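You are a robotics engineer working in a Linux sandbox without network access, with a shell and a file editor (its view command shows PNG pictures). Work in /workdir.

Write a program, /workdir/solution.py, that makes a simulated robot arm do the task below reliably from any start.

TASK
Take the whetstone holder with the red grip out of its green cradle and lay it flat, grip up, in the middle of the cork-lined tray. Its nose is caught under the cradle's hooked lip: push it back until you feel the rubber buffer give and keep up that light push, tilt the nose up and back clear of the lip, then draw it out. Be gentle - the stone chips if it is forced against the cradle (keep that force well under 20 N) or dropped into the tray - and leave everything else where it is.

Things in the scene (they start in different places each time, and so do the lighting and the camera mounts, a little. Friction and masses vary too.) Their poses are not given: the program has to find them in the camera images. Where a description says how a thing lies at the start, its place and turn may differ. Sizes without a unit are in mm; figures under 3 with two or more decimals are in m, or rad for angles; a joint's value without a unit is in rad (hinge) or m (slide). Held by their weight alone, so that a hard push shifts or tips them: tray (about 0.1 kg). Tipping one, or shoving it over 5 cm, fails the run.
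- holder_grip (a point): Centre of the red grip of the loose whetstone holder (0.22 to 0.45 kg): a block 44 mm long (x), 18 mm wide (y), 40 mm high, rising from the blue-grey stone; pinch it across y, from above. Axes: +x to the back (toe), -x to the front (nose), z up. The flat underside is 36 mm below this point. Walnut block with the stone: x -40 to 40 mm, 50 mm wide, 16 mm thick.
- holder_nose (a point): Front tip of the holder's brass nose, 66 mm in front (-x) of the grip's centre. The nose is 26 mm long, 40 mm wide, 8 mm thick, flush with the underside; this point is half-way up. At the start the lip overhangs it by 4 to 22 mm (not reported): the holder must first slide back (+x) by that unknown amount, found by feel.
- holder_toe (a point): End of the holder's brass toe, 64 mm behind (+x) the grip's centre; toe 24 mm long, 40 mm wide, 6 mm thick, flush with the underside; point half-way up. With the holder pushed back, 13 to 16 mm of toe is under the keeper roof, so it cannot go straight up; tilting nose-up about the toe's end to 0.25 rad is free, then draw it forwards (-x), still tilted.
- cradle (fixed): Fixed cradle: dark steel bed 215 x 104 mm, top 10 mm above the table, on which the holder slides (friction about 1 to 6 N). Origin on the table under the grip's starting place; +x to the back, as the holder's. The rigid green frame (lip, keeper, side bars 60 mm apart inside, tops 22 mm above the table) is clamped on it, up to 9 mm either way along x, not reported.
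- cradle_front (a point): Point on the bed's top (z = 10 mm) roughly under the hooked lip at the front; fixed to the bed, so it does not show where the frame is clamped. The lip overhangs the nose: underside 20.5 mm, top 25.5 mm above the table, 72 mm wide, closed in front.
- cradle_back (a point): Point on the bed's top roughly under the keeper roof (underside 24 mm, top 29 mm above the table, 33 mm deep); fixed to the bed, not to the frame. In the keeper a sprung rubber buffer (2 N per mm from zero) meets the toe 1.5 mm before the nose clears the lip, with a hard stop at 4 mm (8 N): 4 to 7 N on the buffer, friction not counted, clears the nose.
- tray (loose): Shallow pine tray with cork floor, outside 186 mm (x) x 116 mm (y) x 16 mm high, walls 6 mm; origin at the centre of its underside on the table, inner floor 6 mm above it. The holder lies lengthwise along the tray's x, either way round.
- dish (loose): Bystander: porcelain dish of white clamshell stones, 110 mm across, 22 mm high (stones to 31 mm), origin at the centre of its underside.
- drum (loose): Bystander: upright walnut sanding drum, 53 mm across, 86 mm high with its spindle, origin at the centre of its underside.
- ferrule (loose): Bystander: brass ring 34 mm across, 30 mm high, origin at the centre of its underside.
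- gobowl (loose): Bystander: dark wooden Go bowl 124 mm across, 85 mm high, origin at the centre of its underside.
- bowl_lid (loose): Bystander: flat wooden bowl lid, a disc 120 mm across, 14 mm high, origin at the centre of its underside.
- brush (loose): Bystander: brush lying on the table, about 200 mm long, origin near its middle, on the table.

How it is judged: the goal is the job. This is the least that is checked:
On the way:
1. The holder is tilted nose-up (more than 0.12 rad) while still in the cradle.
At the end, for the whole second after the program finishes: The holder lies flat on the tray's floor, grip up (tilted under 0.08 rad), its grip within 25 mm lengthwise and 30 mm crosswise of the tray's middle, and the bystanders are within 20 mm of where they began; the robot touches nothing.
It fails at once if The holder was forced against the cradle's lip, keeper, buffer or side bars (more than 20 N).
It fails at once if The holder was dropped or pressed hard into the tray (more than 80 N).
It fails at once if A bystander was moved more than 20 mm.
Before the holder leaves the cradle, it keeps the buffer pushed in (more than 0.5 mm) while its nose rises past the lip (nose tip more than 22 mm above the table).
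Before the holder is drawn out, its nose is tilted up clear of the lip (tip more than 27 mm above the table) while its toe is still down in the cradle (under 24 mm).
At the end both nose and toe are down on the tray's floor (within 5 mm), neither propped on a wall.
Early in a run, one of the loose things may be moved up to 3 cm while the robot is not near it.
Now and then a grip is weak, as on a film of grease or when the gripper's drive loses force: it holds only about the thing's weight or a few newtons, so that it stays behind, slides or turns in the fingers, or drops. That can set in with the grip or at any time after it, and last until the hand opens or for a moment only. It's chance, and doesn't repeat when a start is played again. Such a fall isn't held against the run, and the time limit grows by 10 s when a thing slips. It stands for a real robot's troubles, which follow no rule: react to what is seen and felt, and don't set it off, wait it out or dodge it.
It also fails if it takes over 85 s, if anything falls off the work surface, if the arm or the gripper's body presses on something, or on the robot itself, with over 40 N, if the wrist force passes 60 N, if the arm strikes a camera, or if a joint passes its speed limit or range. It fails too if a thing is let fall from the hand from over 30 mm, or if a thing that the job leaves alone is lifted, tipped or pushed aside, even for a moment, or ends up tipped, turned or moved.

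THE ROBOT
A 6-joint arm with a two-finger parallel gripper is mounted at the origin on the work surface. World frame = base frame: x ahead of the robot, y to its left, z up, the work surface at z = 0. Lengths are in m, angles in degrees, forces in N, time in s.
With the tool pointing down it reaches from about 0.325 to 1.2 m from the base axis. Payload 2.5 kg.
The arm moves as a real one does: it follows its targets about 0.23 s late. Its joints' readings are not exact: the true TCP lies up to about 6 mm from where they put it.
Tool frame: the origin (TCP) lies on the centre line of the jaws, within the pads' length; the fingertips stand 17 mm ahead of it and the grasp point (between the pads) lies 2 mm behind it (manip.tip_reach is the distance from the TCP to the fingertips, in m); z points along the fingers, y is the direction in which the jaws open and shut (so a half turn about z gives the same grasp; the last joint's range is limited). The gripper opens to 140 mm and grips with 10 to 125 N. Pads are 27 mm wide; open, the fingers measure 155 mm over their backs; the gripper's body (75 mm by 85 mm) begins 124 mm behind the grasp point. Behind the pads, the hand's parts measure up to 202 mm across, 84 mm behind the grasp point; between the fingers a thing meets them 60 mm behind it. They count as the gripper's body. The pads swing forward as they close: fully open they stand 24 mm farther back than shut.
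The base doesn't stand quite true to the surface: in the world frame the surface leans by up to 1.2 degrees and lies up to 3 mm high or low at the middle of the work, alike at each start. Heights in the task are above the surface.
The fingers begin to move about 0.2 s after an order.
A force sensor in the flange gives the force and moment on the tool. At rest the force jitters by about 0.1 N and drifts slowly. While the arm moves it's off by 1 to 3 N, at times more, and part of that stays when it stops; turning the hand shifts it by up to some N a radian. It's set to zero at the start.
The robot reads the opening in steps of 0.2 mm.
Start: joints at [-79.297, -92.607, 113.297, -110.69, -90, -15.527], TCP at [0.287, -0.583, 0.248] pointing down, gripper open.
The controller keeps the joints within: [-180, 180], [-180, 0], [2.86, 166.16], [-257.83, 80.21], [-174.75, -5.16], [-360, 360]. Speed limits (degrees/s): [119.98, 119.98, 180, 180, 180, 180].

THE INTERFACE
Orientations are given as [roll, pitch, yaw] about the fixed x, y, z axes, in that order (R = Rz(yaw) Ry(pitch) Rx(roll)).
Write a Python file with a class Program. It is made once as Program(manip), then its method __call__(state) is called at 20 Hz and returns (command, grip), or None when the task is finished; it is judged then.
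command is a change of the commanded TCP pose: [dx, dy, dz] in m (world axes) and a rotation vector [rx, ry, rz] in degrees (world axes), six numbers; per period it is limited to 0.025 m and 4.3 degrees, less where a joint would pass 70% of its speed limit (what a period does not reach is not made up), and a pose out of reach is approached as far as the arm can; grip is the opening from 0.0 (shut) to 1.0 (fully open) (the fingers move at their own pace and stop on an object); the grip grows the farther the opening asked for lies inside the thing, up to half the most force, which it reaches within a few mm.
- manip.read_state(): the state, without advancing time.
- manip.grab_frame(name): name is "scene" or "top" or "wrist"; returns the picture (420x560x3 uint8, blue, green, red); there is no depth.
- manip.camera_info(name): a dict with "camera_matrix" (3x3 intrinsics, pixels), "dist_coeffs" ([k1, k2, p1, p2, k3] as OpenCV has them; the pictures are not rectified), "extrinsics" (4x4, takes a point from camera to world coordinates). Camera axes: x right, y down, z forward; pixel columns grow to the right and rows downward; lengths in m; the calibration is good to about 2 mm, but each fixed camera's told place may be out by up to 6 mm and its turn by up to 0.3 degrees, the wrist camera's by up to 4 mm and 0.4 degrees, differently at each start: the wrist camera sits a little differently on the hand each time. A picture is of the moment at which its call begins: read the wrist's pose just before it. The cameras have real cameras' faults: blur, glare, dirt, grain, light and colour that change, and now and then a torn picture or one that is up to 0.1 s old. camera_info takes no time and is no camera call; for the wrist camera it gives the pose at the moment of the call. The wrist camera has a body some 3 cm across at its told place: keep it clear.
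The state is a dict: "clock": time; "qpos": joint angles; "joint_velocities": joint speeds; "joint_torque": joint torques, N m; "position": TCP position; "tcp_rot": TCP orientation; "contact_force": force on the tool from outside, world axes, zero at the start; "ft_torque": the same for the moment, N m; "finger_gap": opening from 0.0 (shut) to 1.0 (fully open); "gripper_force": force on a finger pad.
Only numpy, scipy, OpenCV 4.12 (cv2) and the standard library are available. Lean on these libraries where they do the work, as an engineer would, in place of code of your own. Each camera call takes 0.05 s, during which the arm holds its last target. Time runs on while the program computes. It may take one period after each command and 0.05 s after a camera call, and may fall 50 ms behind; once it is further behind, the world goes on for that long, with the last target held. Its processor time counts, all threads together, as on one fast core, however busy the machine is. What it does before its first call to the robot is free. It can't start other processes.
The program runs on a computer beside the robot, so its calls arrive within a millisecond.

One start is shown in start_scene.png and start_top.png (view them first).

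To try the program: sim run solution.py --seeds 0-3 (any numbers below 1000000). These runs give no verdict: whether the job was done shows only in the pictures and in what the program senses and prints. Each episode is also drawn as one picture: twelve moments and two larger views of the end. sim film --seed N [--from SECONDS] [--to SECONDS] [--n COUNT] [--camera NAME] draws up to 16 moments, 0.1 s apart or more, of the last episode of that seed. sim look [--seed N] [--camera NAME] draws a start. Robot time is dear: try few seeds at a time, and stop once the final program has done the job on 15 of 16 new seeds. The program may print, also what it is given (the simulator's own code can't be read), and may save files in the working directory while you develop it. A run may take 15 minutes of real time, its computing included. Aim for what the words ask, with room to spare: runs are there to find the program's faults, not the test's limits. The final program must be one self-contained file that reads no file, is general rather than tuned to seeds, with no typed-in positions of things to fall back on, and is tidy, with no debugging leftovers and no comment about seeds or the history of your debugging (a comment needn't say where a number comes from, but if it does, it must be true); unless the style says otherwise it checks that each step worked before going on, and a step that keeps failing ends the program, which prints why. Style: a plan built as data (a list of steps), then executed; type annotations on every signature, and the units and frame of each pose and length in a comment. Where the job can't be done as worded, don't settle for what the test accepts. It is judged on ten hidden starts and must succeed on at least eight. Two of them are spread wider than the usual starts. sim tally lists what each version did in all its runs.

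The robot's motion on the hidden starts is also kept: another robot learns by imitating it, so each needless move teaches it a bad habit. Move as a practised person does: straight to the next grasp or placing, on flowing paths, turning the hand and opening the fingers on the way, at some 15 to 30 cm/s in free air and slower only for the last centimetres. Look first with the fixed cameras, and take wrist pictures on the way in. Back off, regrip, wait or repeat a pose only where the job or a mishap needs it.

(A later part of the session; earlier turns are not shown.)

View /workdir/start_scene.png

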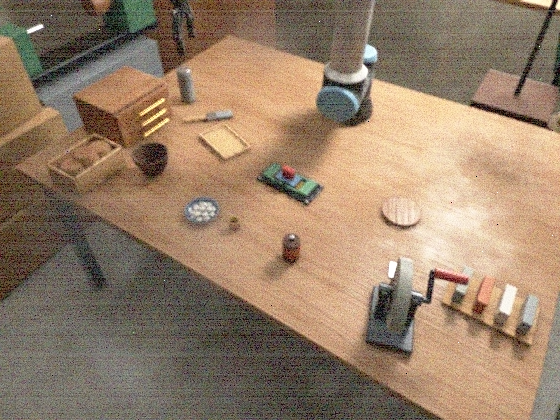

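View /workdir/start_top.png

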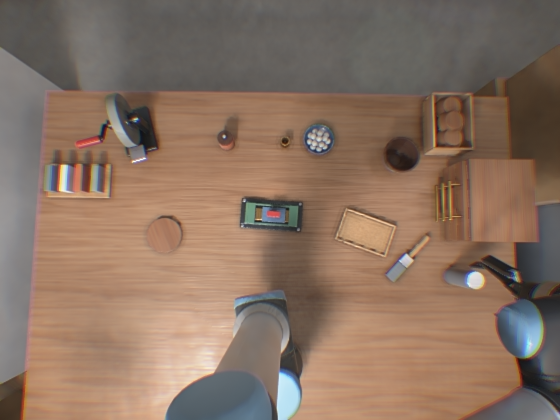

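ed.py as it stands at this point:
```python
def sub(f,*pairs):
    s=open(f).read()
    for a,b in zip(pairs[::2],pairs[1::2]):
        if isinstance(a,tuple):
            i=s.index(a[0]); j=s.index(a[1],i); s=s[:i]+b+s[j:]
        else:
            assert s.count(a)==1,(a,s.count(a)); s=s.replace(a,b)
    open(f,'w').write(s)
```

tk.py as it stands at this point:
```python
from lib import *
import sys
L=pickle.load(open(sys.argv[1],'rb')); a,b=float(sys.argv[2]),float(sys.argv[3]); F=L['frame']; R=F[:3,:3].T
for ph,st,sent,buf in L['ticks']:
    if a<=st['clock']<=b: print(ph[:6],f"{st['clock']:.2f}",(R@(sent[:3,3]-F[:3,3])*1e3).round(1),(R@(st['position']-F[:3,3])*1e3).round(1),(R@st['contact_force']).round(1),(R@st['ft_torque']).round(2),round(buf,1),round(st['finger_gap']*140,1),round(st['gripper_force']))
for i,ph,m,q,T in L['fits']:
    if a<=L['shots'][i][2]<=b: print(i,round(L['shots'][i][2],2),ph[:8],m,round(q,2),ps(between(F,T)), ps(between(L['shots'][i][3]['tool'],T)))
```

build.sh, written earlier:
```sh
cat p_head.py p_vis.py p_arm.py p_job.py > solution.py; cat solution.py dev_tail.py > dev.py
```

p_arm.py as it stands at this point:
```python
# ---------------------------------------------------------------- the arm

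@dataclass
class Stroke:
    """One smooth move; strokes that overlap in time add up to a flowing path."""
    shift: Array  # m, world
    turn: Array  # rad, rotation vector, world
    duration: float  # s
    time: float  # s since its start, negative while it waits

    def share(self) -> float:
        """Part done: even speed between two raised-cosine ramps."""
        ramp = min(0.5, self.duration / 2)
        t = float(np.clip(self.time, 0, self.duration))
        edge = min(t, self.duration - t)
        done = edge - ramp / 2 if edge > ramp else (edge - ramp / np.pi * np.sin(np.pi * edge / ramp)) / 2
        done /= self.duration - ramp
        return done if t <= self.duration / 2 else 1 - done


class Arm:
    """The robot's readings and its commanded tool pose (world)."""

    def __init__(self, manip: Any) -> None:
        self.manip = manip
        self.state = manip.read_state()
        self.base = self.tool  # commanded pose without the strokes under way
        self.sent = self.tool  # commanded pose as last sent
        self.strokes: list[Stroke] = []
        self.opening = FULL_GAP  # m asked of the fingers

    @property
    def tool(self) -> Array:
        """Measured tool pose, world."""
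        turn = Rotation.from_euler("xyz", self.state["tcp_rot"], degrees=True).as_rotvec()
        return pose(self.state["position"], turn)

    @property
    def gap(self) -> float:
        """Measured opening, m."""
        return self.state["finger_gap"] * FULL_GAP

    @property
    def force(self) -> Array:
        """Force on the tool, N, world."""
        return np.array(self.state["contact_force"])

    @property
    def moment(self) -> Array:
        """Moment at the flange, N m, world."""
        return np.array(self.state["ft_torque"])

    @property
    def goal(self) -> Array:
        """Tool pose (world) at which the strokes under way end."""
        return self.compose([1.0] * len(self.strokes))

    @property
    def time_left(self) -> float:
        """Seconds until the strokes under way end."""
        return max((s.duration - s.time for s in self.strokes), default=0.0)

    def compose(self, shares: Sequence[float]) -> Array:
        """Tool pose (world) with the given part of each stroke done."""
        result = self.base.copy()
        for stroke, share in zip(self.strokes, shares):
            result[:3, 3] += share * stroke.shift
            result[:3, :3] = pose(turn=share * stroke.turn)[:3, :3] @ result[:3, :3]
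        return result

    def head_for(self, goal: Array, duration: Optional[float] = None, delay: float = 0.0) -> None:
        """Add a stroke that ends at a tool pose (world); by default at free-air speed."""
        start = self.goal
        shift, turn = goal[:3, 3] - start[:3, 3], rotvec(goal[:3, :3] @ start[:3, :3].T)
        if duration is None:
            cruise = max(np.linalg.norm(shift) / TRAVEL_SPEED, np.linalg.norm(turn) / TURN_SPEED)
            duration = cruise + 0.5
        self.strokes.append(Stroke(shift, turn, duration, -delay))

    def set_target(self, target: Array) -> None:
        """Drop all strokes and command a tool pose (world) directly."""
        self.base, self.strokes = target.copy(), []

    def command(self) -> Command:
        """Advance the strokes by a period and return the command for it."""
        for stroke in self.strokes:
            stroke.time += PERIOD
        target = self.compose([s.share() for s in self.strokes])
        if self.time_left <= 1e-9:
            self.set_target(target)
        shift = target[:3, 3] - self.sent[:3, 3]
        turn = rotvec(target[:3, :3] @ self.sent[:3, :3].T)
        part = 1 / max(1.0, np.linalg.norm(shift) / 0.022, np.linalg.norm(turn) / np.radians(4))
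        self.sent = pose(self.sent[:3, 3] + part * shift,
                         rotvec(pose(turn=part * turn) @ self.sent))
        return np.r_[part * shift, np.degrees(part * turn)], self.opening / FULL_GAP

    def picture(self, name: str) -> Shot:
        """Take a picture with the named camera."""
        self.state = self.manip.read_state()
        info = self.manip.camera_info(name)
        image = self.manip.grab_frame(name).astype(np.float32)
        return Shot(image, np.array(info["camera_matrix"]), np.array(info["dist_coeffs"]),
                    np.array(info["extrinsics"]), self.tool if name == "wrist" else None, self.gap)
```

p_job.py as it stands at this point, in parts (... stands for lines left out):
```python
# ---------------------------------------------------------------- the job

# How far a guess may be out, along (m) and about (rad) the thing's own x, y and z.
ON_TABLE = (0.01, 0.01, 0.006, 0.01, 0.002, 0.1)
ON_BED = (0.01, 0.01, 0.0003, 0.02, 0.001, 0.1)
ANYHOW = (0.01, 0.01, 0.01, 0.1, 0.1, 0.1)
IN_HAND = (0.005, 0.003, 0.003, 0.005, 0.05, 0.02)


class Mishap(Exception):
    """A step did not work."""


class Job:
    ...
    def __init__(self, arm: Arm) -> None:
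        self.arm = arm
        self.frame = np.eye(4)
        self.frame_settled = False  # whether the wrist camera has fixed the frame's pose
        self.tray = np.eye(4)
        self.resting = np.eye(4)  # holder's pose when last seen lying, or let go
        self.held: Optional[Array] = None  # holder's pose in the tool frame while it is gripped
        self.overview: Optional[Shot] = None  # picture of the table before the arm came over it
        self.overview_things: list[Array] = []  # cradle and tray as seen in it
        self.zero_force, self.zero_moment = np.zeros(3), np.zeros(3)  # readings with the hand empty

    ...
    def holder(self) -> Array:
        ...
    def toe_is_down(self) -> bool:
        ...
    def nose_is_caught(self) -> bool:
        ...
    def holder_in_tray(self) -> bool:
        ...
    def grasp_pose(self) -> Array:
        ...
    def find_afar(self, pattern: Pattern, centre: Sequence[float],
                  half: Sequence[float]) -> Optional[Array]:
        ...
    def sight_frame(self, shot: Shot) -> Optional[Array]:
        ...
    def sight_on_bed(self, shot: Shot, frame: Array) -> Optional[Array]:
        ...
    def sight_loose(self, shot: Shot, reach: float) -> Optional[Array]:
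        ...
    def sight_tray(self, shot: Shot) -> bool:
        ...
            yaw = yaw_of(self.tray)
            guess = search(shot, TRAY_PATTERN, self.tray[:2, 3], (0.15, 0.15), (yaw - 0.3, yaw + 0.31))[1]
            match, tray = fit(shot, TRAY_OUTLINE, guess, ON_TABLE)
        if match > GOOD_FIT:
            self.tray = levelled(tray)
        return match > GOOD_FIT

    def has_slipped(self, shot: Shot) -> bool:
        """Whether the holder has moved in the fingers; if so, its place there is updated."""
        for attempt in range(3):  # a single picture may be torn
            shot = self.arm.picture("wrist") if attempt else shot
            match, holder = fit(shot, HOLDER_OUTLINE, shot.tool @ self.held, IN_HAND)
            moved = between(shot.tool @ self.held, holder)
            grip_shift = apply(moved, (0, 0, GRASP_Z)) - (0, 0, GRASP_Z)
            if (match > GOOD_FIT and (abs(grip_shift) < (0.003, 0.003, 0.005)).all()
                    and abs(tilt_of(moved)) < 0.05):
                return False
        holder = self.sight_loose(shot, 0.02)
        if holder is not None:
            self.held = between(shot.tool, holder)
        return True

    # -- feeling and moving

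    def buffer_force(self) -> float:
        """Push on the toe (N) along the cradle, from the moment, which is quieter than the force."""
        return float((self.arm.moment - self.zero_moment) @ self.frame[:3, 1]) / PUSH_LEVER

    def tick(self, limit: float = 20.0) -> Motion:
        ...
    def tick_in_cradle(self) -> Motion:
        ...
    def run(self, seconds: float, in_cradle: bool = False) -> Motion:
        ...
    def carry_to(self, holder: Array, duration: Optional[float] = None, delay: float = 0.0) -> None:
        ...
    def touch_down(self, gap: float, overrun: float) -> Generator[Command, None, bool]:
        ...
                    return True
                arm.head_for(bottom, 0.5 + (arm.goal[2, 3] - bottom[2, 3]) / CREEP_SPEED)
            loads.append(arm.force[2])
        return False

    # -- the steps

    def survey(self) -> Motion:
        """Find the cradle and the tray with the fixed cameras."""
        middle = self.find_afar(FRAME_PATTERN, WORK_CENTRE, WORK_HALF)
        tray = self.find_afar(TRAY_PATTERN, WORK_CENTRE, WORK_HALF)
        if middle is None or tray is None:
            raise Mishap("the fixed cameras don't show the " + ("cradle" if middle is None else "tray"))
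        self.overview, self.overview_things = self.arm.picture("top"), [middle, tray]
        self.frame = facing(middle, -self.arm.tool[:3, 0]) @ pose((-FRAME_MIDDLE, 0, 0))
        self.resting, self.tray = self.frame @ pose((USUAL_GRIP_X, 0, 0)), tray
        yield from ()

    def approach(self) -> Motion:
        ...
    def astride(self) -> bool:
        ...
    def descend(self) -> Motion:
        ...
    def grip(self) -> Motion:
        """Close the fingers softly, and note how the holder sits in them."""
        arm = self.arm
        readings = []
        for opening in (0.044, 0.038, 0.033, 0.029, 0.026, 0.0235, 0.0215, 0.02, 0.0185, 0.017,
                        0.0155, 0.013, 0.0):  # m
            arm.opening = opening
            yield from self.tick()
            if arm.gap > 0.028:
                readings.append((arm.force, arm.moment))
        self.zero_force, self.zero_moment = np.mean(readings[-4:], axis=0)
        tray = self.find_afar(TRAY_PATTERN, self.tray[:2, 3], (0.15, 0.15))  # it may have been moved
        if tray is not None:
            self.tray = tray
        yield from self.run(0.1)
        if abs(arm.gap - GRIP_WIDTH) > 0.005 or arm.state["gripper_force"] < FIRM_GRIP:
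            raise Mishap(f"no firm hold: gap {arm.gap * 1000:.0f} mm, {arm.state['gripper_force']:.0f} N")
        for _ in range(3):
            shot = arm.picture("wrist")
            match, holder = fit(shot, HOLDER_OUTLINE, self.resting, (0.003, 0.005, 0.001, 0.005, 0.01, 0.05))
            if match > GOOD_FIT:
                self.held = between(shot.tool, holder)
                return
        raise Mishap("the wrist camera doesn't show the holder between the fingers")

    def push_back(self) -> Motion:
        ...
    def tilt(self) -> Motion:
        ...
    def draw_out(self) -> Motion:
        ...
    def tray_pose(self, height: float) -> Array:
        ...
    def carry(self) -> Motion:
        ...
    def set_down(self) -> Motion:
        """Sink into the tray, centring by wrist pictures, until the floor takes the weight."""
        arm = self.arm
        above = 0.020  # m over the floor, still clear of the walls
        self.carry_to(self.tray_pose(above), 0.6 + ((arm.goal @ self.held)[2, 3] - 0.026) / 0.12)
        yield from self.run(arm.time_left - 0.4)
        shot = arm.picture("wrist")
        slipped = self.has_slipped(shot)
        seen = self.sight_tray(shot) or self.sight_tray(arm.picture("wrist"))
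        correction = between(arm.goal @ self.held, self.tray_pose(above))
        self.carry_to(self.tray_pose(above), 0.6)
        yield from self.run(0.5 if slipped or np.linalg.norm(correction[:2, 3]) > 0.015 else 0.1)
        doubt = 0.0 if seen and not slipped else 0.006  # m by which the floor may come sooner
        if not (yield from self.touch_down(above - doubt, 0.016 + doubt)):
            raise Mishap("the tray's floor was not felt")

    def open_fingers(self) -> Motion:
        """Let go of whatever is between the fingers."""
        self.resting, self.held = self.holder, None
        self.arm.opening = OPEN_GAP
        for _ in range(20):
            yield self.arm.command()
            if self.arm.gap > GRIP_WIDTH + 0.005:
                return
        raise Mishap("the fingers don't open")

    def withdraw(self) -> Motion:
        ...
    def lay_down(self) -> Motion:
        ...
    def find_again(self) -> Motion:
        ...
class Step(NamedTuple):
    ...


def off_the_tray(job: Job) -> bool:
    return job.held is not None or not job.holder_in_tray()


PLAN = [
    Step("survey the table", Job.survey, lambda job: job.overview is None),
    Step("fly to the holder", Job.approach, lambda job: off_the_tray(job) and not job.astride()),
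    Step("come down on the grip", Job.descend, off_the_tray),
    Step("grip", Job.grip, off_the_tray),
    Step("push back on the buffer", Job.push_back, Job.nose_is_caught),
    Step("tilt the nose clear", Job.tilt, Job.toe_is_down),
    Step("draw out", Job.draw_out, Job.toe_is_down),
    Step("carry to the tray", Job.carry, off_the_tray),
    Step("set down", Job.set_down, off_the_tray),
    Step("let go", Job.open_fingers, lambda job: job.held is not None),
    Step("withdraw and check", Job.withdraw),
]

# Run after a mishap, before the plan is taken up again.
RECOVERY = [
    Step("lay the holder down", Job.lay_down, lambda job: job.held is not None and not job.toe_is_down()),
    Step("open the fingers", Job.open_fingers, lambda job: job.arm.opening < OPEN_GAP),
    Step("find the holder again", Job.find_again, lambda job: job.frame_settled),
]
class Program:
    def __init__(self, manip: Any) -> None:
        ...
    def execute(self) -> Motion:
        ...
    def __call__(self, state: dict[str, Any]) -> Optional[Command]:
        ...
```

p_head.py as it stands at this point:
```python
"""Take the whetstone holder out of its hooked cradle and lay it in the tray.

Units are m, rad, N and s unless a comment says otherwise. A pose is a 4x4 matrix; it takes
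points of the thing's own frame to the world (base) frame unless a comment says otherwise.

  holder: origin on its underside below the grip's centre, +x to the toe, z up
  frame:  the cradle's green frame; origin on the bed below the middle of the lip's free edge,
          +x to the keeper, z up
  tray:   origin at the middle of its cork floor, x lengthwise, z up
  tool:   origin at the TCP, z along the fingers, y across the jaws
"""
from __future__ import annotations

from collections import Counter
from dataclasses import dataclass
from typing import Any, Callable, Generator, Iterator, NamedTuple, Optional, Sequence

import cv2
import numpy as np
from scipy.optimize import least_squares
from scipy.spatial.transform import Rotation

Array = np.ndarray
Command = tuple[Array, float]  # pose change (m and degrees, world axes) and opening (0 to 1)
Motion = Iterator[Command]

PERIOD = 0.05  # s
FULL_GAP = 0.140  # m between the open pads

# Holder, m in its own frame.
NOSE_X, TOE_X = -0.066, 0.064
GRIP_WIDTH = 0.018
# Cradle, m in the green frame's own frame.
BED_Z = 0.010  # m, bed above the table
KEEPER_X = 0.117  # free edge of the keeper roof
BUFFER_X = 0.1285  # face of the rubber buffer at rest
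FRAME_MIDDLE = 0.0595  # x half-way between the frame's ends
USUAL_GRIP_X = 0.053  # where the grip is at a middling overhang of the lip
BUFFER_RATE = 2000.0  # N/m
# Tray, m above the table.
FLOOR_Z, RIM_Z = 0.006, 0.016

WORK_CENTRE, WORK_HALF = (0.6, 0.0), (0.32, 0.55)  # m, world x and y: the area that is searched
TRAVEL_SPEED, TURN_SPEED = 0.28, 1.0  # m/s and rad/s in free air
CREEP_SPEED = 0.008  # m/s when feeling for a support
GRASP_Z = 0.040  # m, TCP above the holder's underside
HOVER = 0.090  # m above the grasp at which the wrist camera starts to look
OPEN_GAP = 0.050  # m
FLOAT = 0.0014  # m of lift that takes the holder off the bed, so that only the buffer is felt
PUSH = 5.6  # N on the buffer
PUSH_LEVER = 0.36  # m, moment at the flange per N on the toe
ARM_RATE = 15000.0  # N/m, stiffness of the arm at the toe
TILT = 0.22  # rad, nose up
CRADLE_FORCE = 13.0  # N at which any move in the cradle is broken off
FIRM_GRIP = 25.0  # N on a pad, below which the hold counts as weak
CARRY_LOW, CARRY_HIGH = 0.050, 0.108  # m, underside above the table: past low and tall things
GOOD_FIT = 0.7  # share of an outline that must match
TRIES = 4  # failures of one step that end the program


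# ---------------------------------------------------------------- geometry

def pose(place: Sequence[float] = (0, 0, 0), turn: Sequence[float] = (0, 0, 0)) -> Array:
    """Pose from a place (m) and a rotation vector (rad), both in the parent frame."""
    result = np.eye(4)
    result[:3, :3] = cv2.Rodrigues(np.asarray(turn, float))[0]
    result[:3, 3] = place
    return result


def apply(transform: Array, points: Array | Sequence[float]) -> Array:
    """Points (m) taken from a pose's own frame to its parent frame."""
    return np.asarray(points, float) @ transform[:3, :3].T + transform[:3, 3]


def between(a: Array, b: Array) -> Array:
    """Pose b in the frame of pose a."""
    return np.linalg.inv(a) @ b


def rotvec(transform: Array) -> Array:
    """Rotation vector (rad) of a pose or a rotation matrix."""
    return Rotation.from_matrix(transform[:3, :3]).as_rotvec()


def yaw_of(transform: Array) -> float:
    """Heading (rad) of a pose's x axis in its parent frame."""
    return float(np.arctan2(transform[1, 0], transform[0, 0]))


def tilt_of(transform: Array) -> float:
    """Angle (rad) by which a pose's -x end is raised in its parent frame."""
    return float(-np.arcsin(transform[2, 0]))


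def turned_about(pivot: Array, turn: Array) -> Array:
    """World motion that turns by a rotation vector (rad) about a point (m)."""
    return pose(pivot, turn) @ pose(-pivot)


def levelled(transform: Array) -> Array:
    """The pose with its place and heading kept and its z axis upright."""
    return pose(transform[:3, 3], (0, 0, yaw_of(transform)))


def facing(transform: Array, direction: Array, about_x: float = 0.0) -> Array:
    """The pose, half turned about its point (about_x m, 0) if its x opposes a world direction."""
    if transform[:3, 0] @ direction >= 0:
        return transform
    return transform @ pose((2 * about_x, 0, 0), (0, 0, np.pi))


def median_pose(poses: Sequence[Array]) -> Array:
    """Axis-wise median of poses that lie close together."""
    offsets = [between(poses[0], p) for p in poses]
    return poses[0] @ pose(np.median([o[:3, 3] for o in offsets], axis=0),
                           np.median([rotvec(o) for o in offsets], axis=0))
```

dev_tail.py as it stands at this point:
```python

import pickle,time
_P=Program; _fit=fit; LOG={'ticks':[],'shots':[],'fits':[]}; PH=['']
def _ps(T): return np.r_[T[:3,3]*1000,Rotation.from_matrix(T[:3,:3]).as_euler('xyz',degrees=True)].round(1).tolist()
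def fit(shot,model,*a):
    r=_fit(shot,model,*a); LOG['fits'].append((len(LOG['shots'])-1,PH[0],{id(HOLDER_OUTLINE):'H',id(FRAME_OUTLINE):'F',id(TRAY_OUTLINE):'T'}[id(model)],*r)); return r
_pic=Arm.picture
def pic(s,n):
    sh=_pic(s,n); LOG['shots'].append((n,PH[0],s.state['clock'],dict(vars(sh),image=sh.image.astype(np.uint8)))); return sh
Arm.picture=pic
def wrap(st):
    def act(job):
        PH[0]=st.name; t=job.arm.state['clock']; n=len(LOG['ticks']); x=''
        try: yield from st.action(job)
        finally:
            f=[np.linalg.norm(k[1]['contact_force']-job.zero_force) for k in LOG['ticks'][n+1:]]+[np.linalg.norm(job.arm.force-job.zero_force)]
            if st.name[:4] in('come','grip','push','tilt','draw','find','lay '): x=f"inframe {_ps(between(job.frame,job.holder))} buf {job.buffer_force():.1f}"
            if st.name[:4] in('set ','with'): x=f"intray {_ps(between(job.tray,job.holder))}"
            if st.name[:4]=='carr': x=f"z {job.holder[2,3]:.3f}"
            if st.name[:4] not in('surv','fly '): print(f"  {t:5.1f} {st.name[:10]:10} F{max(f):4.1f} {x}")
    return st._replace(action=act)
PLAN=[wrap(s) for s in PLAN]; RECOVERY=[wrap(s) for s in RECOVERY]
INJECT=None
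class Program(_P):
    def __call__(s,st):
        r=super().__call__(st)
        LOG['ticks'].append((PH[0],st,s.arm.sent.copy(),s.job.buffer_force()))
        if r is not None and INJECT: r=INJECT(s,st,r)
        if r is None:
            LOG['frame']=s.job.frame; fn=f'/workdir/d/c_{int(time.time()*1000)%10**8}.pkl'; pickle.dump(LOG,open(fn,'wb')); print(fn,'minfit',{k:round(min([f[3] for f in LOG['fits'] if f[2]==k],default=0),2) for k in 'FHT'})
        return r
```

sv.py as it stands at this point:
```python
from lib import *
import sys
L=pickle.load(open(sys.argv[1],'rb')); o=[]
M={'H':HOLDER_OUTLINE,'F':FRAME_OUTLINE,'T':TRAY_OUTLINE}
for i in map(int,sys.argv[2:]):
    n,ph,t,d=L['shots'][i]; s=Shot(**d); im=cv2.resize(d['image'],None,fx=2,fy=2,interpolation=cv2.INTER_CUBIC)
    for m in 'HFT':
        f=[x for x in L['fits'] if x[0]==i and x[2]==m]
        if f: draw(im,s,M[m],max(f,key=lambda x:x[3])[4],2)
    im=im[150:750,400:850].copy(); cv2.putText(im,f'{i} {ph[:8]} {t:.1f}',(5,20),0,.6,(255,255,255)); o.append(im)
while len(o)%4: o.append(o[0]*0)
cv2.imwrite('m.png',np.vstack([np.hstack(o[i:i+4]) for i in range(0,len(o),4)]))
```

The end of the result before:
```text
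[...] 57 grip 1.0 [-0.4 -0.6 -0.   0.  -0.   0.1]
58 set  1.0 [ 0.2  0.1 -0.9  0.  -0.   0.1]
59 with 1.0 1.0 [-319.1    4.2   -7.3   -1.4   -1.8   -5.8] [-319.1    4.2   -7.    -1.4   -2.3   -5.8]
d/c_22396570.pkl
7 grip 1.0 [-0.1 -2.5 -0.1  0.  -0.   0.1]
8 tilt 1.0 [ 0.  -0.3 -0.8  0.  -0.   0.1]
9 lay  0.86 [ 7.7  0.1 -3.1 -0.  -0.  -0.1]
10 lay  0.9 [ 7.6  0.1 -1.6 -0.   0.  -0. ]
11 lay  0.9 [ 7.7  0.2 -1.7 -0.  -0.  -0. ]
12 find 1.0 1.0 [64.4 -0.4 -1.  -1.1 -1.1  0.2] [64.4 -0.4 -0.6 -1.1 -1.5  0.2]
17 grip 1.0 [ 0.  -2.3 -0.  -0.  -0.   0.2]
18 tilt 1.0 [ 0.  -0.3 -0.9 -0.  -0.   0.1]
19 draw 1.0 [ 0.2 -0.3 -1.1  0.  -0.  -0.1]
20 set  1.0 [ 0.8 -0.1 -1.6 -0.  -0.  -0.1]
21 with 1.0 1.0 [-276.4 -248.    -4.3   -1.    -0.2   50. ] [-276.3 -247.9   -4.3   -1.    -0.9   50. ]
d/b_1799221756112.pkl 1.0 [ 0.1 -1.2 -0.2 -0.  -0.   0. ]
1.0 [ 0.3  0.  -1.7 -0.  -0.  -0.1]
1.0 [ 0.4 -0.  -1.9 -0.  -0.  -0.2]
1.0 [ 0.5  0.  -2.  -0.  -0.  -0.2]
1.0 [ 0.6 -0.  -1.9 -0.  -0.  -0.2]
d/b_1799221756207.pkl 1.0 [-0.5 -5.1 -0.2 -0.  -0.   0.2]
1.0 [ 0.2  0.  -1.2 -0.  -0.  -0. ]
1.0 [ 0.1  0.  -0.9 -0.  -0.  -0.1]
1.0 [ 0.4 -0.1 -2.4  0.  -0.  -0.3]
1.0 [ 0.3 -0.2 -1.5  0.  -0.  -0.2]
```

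```bash
cd /workdir; python3 - <<'E'
from ed import sub
sub('p_arm.py',
"        self.opening = FULL_GAP  # m asked of the fingers\n","        self.opening = FULL_GAP  # m asked of the fingers\n        self.camera_error = np.zeros(3)  # m, tool frame: wrist camera's told place less its true one\n",
('        return Shot(image','\n\n\n'),'''        shot = Shot(image, np.array(info["camera_matrix"]), np.array(info["dist_coeffs"]),
                    np.array(info["extrinsics"]))
        if name == "wrist":
            shot.tool, shot.gap = self.tool, self.gap
            shot.camera[:3, 3] -= shot.tool[:3, :3] @ self.camera_error
        return shot''')
sub('p_job.py',
"IN_HAND = (0.005, 0.003, 0.003, 0.005, 0.05, 0.02)","IN_HAND = (0.005, 0.003, 0.003, 0.001, 0.001, 0.02)\nPINCHED = (0.003, 0.005, 0.0005, 0.001, 0.001, 0.02)\nON_WRIST = (0.003, 0.003, 0.003, 0.003, 0.003, 0.007)",
("    def has_slipped","    # -- feeling"),'''    def has_slipped(self, shot: Shot) -> bool:
        """Whether the stone has moved in the wrist picture; if so, its place in the hand is updated."""
        held = self.held
        for attempt in range(3):  # a single picture may be torn
            shot = self.arm.picture("wrist") if attempt else shot
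            match, holder = fit(shot, STONE_OUTLINE, shot.tool @ self.held, IN_HAND, (16, 6, 3))
            if match > GOOD_FIT:
                held = between(shot.tool, holder)
                if (abs(between(self.held, held)[:3, 3]) < (0.002, 0.002, 0.005)).all():
                    return False
        self.held = held
        return True

''',
"    def survey(",'''    def calibrate(self) -> Motion:
        """Find the wrist camera's true place on the hand from its view of the open pads."""
        shot = self.arm.picture("wrist")
        match, pads = fit(replace(shot, tool=None), OPEN_PADS_OUTLINE, shot.tool, ON_WRIST)
        if match < GOOD_FIT:
            raise Mishap("the wrist camera doesn't show the pads")
        self.arm.camera_error, self.calibrated = between(shot.tool, pads)[:3, 3], True
        yield from ()

    def survey(''',
"        self.frame = np.eye(4)\n","        self.calibrated = False\n        self.frame = np.eye(4)\n",
"fit(shot, HOLDER_OUTLINE, self.resting, (0.003, 0.005, 0.001, 0.005, 0.01, 0.05))","fit(shot, STONE_OUTLINE, self.resting, PINCHED)",
'    Step("survey the table"','    Step("calibrate the wrist camera", Job.calibrate, lambda job: not job.calibrated),\n    Step("survey the table"',
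("        self.carry_to(self.tray_pose(above), 0.6 + (","    def open_fingers"),'''        slipped = self.has_slipped(arm.picture("wrist"))
        drop = (arm.goal @ self.held)[2, 3] - self.tray[2, 3] - above
        self.carry_to(self.tray_pose(above), 0.6 + abs(drop) / 0.15)
        yield from self.run(arm.time_left - 0.35)
        shot = arm.picture("wrist")
        seen = self.sight_tray(shot) or self.sight_tray(arm.picture("wrist"))
        slipped |= self.has_slipped(shot)
        correction = between(arm.goal @ self.held, self.tray_pose(above))
        self.carry_to(self.tray_pose(above), 0.6)
        yield from self.run(0.5 if slipped or np.linalg.norm(correction[:2, 3]) > 0.015 else 0.05)
        doubt = 0.0 if seen and not slipped else 0.012  # m by which the floor may come sooner
        if not (yield from self.touch_down(above - doubt, 0.016 + doubt)):
            raise Mishap("the tray's floor was not felt")

''',
"lambda job: job.arm.opening < OPEN_GAP","lambda job: job.arm.opening < OPEN_GAP")
sub('p_head.py',"import dataclass","import dataclass, replace")
sub('dev_tail.py',"id(TRAY_OUTLINE):'T'","id(TRAY_OUTLINE):'T',id(STONE_OUTLINE):'S',id(OPEN_PADS_OUTLINE):'P'","'FHT'","'FHTSP'","in('surv','fly ')","in('surv','fly ','cali')")
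sub('sv.py',"'T':TRAY_OUTLINE","'T':TRAY_OUTLINE,'S':STONE_OUTLINE","'HFT'","'HFTS'")
E
sh build.sh; mk(){ (cat dev.py; echo "WHEN,DELAY,LAST,GAP,MASK=$2"; cat inj.py) > $1.py; }
mk i1 "'tilt',0.15,0.2,19,True"; mk i2 "'carry',1.55,0.35,19.5,True"; mk i3 "'draw',0.2,0.25,19,True"
sim run i1.py --seeds 1; sim run i2.py --seeds 6; sim run i3.py --seeds 7
```

```text
seed 1: ran (24.19 s, 0.09 s of it while the program computed)
  peaks (forces smoothed over 0.04 s; joint_speed as a share of its limit): {'wrist_N': 12.11, 'joint_speed': 0.35}
  printed:
        3.7 come down  F 2.8 inframe [52.1, 0.5, -0.1, -0.9, -0.0, 0.1] buf 0.0
        5.3 grip       F 5.6 inframe [51.6, 0.0, -0.1, -0.9, 0.0, 0.3] buf 0.1
        6.1 push back  F 6.0 inframe [66.9, 0.6, 0.8, -0.8, 0.0, -0.0] buf 5.1
        7.6 tilt the n F 6.8 inframe [67.2, 0.6, 1.6, -0.8, 0.8, -0.0] buf -0.0
    8.1 s, tilt the nose clear: the grip went weak
        8.1 open the f F11.8 
        8.3 find the h F 0.8 inframe [60.7, -0.3, -0.6, -1.2, 0.3, 0.0] buf -0.1
        8.6 come down  F 1.6 inframe [60.6, -0.2, -0.0, -1.0, -0.0, 0.1] buf -0.0
        9.9 grip       F 3.3 inframe [60.5, -0.6, -0.1, -1.0, 0.0, 0.2] buf 0.0
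       10.7 push back  F 5.9 inframe [67.1, 0.5, 1.0, -1.0, 0.0, -0.0] buf 2.3
    12.0 s, push back on the buffer: the grip went weak
       12.0 open the f F 3.9 
       12.3 find the h F 1.4 inframe [64.2, -0.1, -0.1, -1.2, -0.0, -0.1] buf 0.0
       12.5 come down  F 1.3 inframe [64.3, -0.0, -0.0, -1.1, -0.0, -0.0] buf -0.0
       13.8 grip       F 3.7 inframe [64.0, -0.3, -0.1, -1.1, -0.0, 0.0] buf 0.3
       14.6 push back  F 6.5 inframe [66.6, 0.6, 0.8, -1.0, 0.0, -0.0] buf 5.0
       15.8 tilt the n F 7.5 inframe [67.8, 0.6, 13.9, -1.0, 11.9, -0.0] buf 5.4
       17.2 draw out   F 6.6 inframe [53.8, 0.6, 17.9, -1.0, 12.6, 0.0] buf -2.1
       17.8 carry to t F 6.0 z 0.050
       20.0 set down   F12.8 intray [-0.0, -0.1, 1.3, -0.0, 0.0, 0.0]
       21.6 let go     F14.8 
       21.9 withdraw a F 4.8 intray [0.4, -0.3, -0.3, -1.3, -0.6, -0.0]
    The holder lies flat in the middle of the tray.
    /workdir/d/c_22775955.pkl minfit {'F': 0.99, 'H': 0.9, 'T': 0.88, 'S': 0.96, 'P': 1.0}
seed 1 drawn, picture: /workdir/pics/film_13_1.png
1 run
seed 6: ran (24.78 s, 0.08 s of it while the program computed)
  peaks (forces smoothed over 0.04 s; joint_speed as a share of its limit): {'wrist_N': 6.93, 'joint_speed': 0.28}
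  printed:
        3.7 come down  F 4.8 inframe [49.1, -1.0, 0.0, -1.1, 0.0, 0.0] buf 0.1
        5.3 grip       F 4.5 inframe [49.0, -1.1, 0.1, -1.1, 0.0, 0.2] buf 0.3
        6.1 push back  F 5.8 inframe [66.6, 0.7, 0.8, -1.1, 0.1, -0.0] buf 5.1
        8.0 tilt the n F 8.8 inframe [67.6, 0.7, 13.8, -1.1, 11.9, -0.0] buf 5.5
        9.4 draw out   F 8.4 inframe [53.6, 0.6, 17.8, -1.1, 12.6, 0.0] buf -2.3
       10.0 carry to t F 6.8 z 0.050
       12.0 set down   F 1.4 intray [16.0, 0.6, 44.0, -0.0, 0.0, 0.2]
    12.3 s, set down: the holder slipped out of the fingers
       12.3 open the f F 1.2 
       12.6 find the h F 1.2 inframe [-252.8, 4.5, -0.5, -1.5, -6.1, -1.7] buf 0.0
       13.8 come down  F 2.2 inframe [-251.3, 4.4, 0.7, -1.9, -8.0, -2.0] buf 0.7
       15.4 grip       F 6.5 inframe [-252.1, 4.4, 0.5, -1.9, -8.0, -2.0] buf -0.3
       16.2 carry to t F10.1 z 0.050
       18.3 set down   F11.3 intray [-0.1, 0.1, -5.5, -0.0, -0.0, -180.0]
       22.2 let go     F11.0 
       22.5 withdraw a F10.3 intray [-0.8, 0.2, -6.8, 0.3, -2.0, 179.9]
    The holder lies flat in the middle of the tray.
    /workdir/d/c_22840102.pkl minfit {'F': 0.87, 'H': 0.4, 'T': 0.0, 'S': 0.46, 'P': 1.0}
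seed 6 drawn, picture: /workdir/pics/film_14_6.png
1 run
seed 7: ran (21.08 s, 0.08 s of it while the program computed)
  peaks (forces smoothed over 0.04 s; joint_speed as a share of its limit): {'wrist_N': 10.64, 'joint_speed': 0.34}
  printed:
        3.3 come down  F 4.9 inframe [47.0, -0.5, 0.1, -0.9, 0.0, 0.1] buf 0.2
        4.9 grip       F 5.6 inframe [46.5, -0.9, 0.2, -0.9, 0.0, 0.0] buf 0.3
        5.7 push back  F 5.6 inframe [66.1, 0.7, 0.9, -0.8, 0.1, -0.0] buf 5.0
        8.2 tilt the n F 7.6 inframe [67.0, 0.6, 14.0, -0.8, 11.9, 0.0] buf 5.9
        9.6 draw out   F 7.1 inframe [61.5, 0.4, 16.3, -0.8, 12.5, 0.0] buf -1.8
    10.1 s, draw out: the grip went weak
       10.1 open the f F 8.5 
       10.3 find the h F 1.5 inframe [63.8, 0.5, 7.4, -1.0, 5.4, 0.2] buf -1.6
       10.6 come down  F 2.3 inframe [63.6, 0.4, 7.4, -1.1, 5.4, 0.1] buf -0.6
       11.9 grip       F 4.9 inframe [63.6, 0.3, 7.5, -1.1, 5.4, 0.2] buf 1.1
       12.7 tilt the n F 5.5 inframe [64.1, 0.9, 15.6, -1.0, 12.1, 0.2] buf -0.7
       13.8 draw out   F 5.1 inframe [51.9, 0.7, 19.2, -1.0, 12.6, 0.2] buf -1.7
       14.4 carry to t F 6.3 z 0.050
       16.6 set down   F11.8 intray [-0.1, -0.1, -1.1, -0.0, 0.0, 0.0]
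       18.5 let go     F13.4 
       18.8 withdraw a F 4.3 intray [0.9, -0.6, 1.0, -1.1, -0.4, -0.3]
    The holder lies flat in the middle of the tray.
    /workdir/d/c_22894595.pkl minfit {'F': 0.89, 'H': 0.9, 'T': 0.98, 'S': 0.96, 'P': 1.0}
seed 7 drawn, picture: /workdir/pics/film_15_7.png
1 run
```

```bash
cd /workdir; python3 tk.py d/c_22840102.pkl 12 25 | grep -v '^[a-z]' | cut -c1-90;python3 tk.py d/c_22840102.pkl 16 22.6 | grep '^[a-z]' | awk 'NR%4==0'; python3 sv.py d/c_22840102.pkl 11 13 15 18 20 21 24 -1
```

View /workdir/m.png

View /workdir/pics/film_14_6.png

```text
11 12.03 set down S 0.63 [-261.9    5.9   35.6   -0.     0.    -2.5] [  -7.5    1.9   42. 
12 12.08 set down S 0.48 [-280.3    6.    34.9   -0.     0.    -4.1] [  -0.8    1.3   42.7
13 12.13 set down S 0.46 [-293.7    7.    34.4   -0.     0.    -3.3] [   2.3    1.7   43.2
14 12.88 find the H 0.4 [-298.8    2.9   12.9   -3.9   -7.1   -2.8] [-25.2  -1.5  64.3 176
14 12.88 find the H 0.78 [-252.8    4.6   -1.1   -1.5   -5.5   -1.7] [-70.8   4.1  78.3 17
14 12.88 find the H 0.79 [-252.8    4.5   -0.5   -1.5   -6.1   -1.7] [-70.9   4.1  77.7 17
14 12.88 find the H 0.78 [-252.8    4.6   -1.    -1.5   -5.7   -1.7] [-70.8   4.1  78.1 17
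14 12.88 find the H 0.63 [-241.8    6.   -12.5   -0.5  -21.7   -1.8] [-81.7   6.5  89.7 17
15 14.23 come dow H 1.0 [-251.3    4.4    0.7   -1.9   -8.    -2. ] [  -5.1    0.1  124.9 
16 14.43 come dow H 1.0 [-251.5    4.4    1.    -1.9   -7.8   -2. ] [  -2.1   -0.   114.9 
17 14.63 come dow H 1.0 [-251.3    4.4    0.5   -1.7   -8.4   -1.9] [  -1.3    0.1  103.8 
20 16.23 grip S 1.0 [-252.1    4.4    0.5   -1.9   -8.    -2. ] [   0.7    0.3   40.3 -180
21 18.28 set down S 1.0 [-435.     1.4   35.7   -0.     0.   -68.8] [   0.7    0.3   41.6 
22 18.78 set down T 0.32 [-472.9   -0.8    9.4    0.    -0.   101.1] [ -0.4  -4.1  63.  18
22 18.78 set down T 0.0 [-346.7 -128.2   -6.8    0.    -0.   101.8] [-145.7  101.2   79.  
23 18.83 set down T 0.32 [-470.4    0.9   12.2   -0.    -0.   101.3] [  0.8  -1.   58.  17
23 18.83 set down T 0.0 [-555.2 -216.4   -6.6    0.    -0.   112.1] [-201.3 -117.3   76.8 
23 18.83 set down S 1.0 [-468.7    1.    31.3   -0.     0.   -81.1] [   0.7    0.7   38.9 
24 23.43 withdraw T 0.37 [-465.5    1.    -3.1    0.3   -0.   100.5] [   0.4    5.1   98.3
24 23.43 withdraw T 0.0 [-419.9 -155.7   -6.7    0.    -0.    98.3] [-161.2   27.6  101.8 
24 23.43 withdraw H 1.0 [-470.2    0.   -13.5    0.3   -2.   -81.7] [   0.1    0.3  108.6 
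carry  16.33 [-256.8    5.9   40.6] [-256.9    5.6   40.6] [-2.1 -1.8  7. ] [0.58 0.2  0.01] -0.3 16.0 61
carry  16.53 [-255.7    5.6   47.6] [-256.9    5.8   40.8] [-2.7 -4.1 -0.9] [-0.09  0.58 -0.07] 0.7 16.0 61
carry  16.73 [-255.1    4.9   63. ] [-256.     6.2   45. ] [-3.2 -4.1 -4.5] [ 0.02  0.56 -0.02] 0.6 16.0 61
carry  16.93 [-269.     4.1   75.1] [-255.6    5.6   57. ] [-1.4 -3.1 -2.6] [-0.03  0.21 -0.02] -0.3 16.0 61
carry  17.13 [-298.5    3.4   77.5] [-264.8    4.7   69.7] [-0.8 -3.3 -3.5] [-0.13 -0.01 -0.03] -0.9 16.0 61
carry  17.33 [-329.9    2.8   77.6] [-288.2    3.7   75.6] [-1.8 -3.3 -5.3] [-0.18  0.02 -0.08] -0.9 16.0 61
carry  17.53 [-361.4    2.2   77.6] [-318.1    3.    77. ] [-3.4 -5.7 -4.8] [-0.18  0.09 -0.07] -0.6 16.0 61
carry  17.73 [-392.9    1.6   77.6] [-349.2    2.4   77.2] [-6.  -4.8 -4.5] [-0.16  0.15 -0.08] -0.5 16.0 61
carry  17.93 [-424.4    1.    77.6] [-380.6    1.7   77.3] [-8.2 -4.8 -5.1] [-0.16  0.17 -0.12] -0.4 16.0 61
carry  18.13 [-453.9    0.4   77.6] [-412.1    1.1   77.3] [-9.  -5.3 -3.6] [-0.16  0.22 -0.17] -0.3 16.0 61
set do 18.38 [-468.9    0.1   77.3] [-448.1    0.5   77.3] [-10.4  -3.7  -4.5] [-0.19  0.44 -0.22] 0.3 16.0 61
set do 18.58 [-470.3    0.1   70.5] [-463.4    0.3   77. ] [-9.6 -3.5 -3.6] [-0.13  0.37 -0.27] 0.1 16.0 61
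set do 18.78 [-470.3    0.1   58.7] [-468.8    0.2   72.4] [-10.2  -3.9  -2.6] [-0.16  0.31 -0.29] -0.1 16.0 61
set do 19.08 [-470.3    0.1   52.5] [-470.     0.3   60.8] [-9.8 -2.9 -3. ] [-0.17  0.24 -0.28] -0.2 16.0 61
set do 19.28 [-470.3    0.1   49.1] [-470.     0.4   54.5] [-9.8 -3.4 -3.5] [-0.17  0.27 -0.29] -0.2 16.0 61
set do 19.48 [-470.3    0.1   47.8] [-470.1    0.4   50.3] [-10.2  -3.4  -3.6] [-0.15  0.28 -0.29] -0.1 16.0 61
set do 19.68 [-470.3    0.1   46.2] [-470.1    0.4   48.1] [-10.1  -3.9  -3.4] [-0.15  0.26 -0.29] -0.2 16.0 61
set do 19.88 [-470.3    0.1   44.6] [-470.1    0.3   46.5] [-10.   -3.2  -3.1] [-0.14  0.26 -0.28] -0.2 16.0 61
set do 20.08 [-470.3    0.1   43. ] [-470.1    0.3   44.9] [-9.  -2.9 -3.6] [-0.15  0.25 -0.26] -0.2 16.0 61
set do 20.28 [-470.3    0.1   41.4] [-470.1    0.3   43.4] [-10.2  -3.3  -3.2] [-0.14  0.26 -0.26] -0.2 16.0 61
set do 20.48 [-470.3    0.1   39.8] [-470.1    0.3   41.8] [-10.   -2.8  -3.4] [-0.14  0.27 -0.26] -0.2 16.0 61
set do 20.68 [-470.3    0.1   38.2] [-470.1    0.3   40.2] [-10.1  -3.   -4.1] [-0.15  0.28 -0.3 ] -0.1 16.0 61
set do 20.88 [-470.3    0.1   36.6] [-470.1    0.3   38.6] [-10.4  -3.3  -3.8] [-0.15  0.29 -0.27] -0.1 16.0 61
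set do 21.08 [-470.3    0.1   35. ] [-470.1    0.3   37. ] [-10.5  -3.1  -4.5] [-0.14  0.31 -0.26] -0.0 16.0 61
set do 21.28 [-470.3    0.1   33.4] [-470.1    0.3   35.4] [-10.   -3.5  -3.5] [-0.15  0.27 -0.3 ] -0.2 16.0 61
set do 21.48 [-470.3    0.1   31.8] [-470.1    0.3   33.8] [-10.   -2.8  -3.4] [-0.14  0.27 -0.26] -0.1 16.0 61
set do 21.68 [-470.3    0.1   30.2] [-470.1    0.3   32.2] [-9.4 -4.  -3.8] [-0.17  0.25 -0.29] -0.2 16.0 61
set do 21.88 [-470.3    0.1   28.6] [-470.1    0.3   30.6] [-10.1  -3.5  -3.6] [-0.16  0.27 -0.26] -0.1 16.0 61
set do 22.08 [-470.3    0.1   27. ] [-470.1    0.3   29. ] [-8.9 -2.5 -4.1] [-0.12  0.26 -0.24] -0.2 16.0 61
let go 22.28 [-470.2    0.1   28.6] [-470.4   -0.2   28. ] [-9.4 -0.8  7.7] [-0.01  0.01 -0.21] -0.9 16.0 62
withdr 22.48 [-470.2    0.1   28.7] [-470.3   -0.    28.4] [-10.   -2.3  -0.2] [-0.07  0.3  -0.26] -0.1 26.0 0
```

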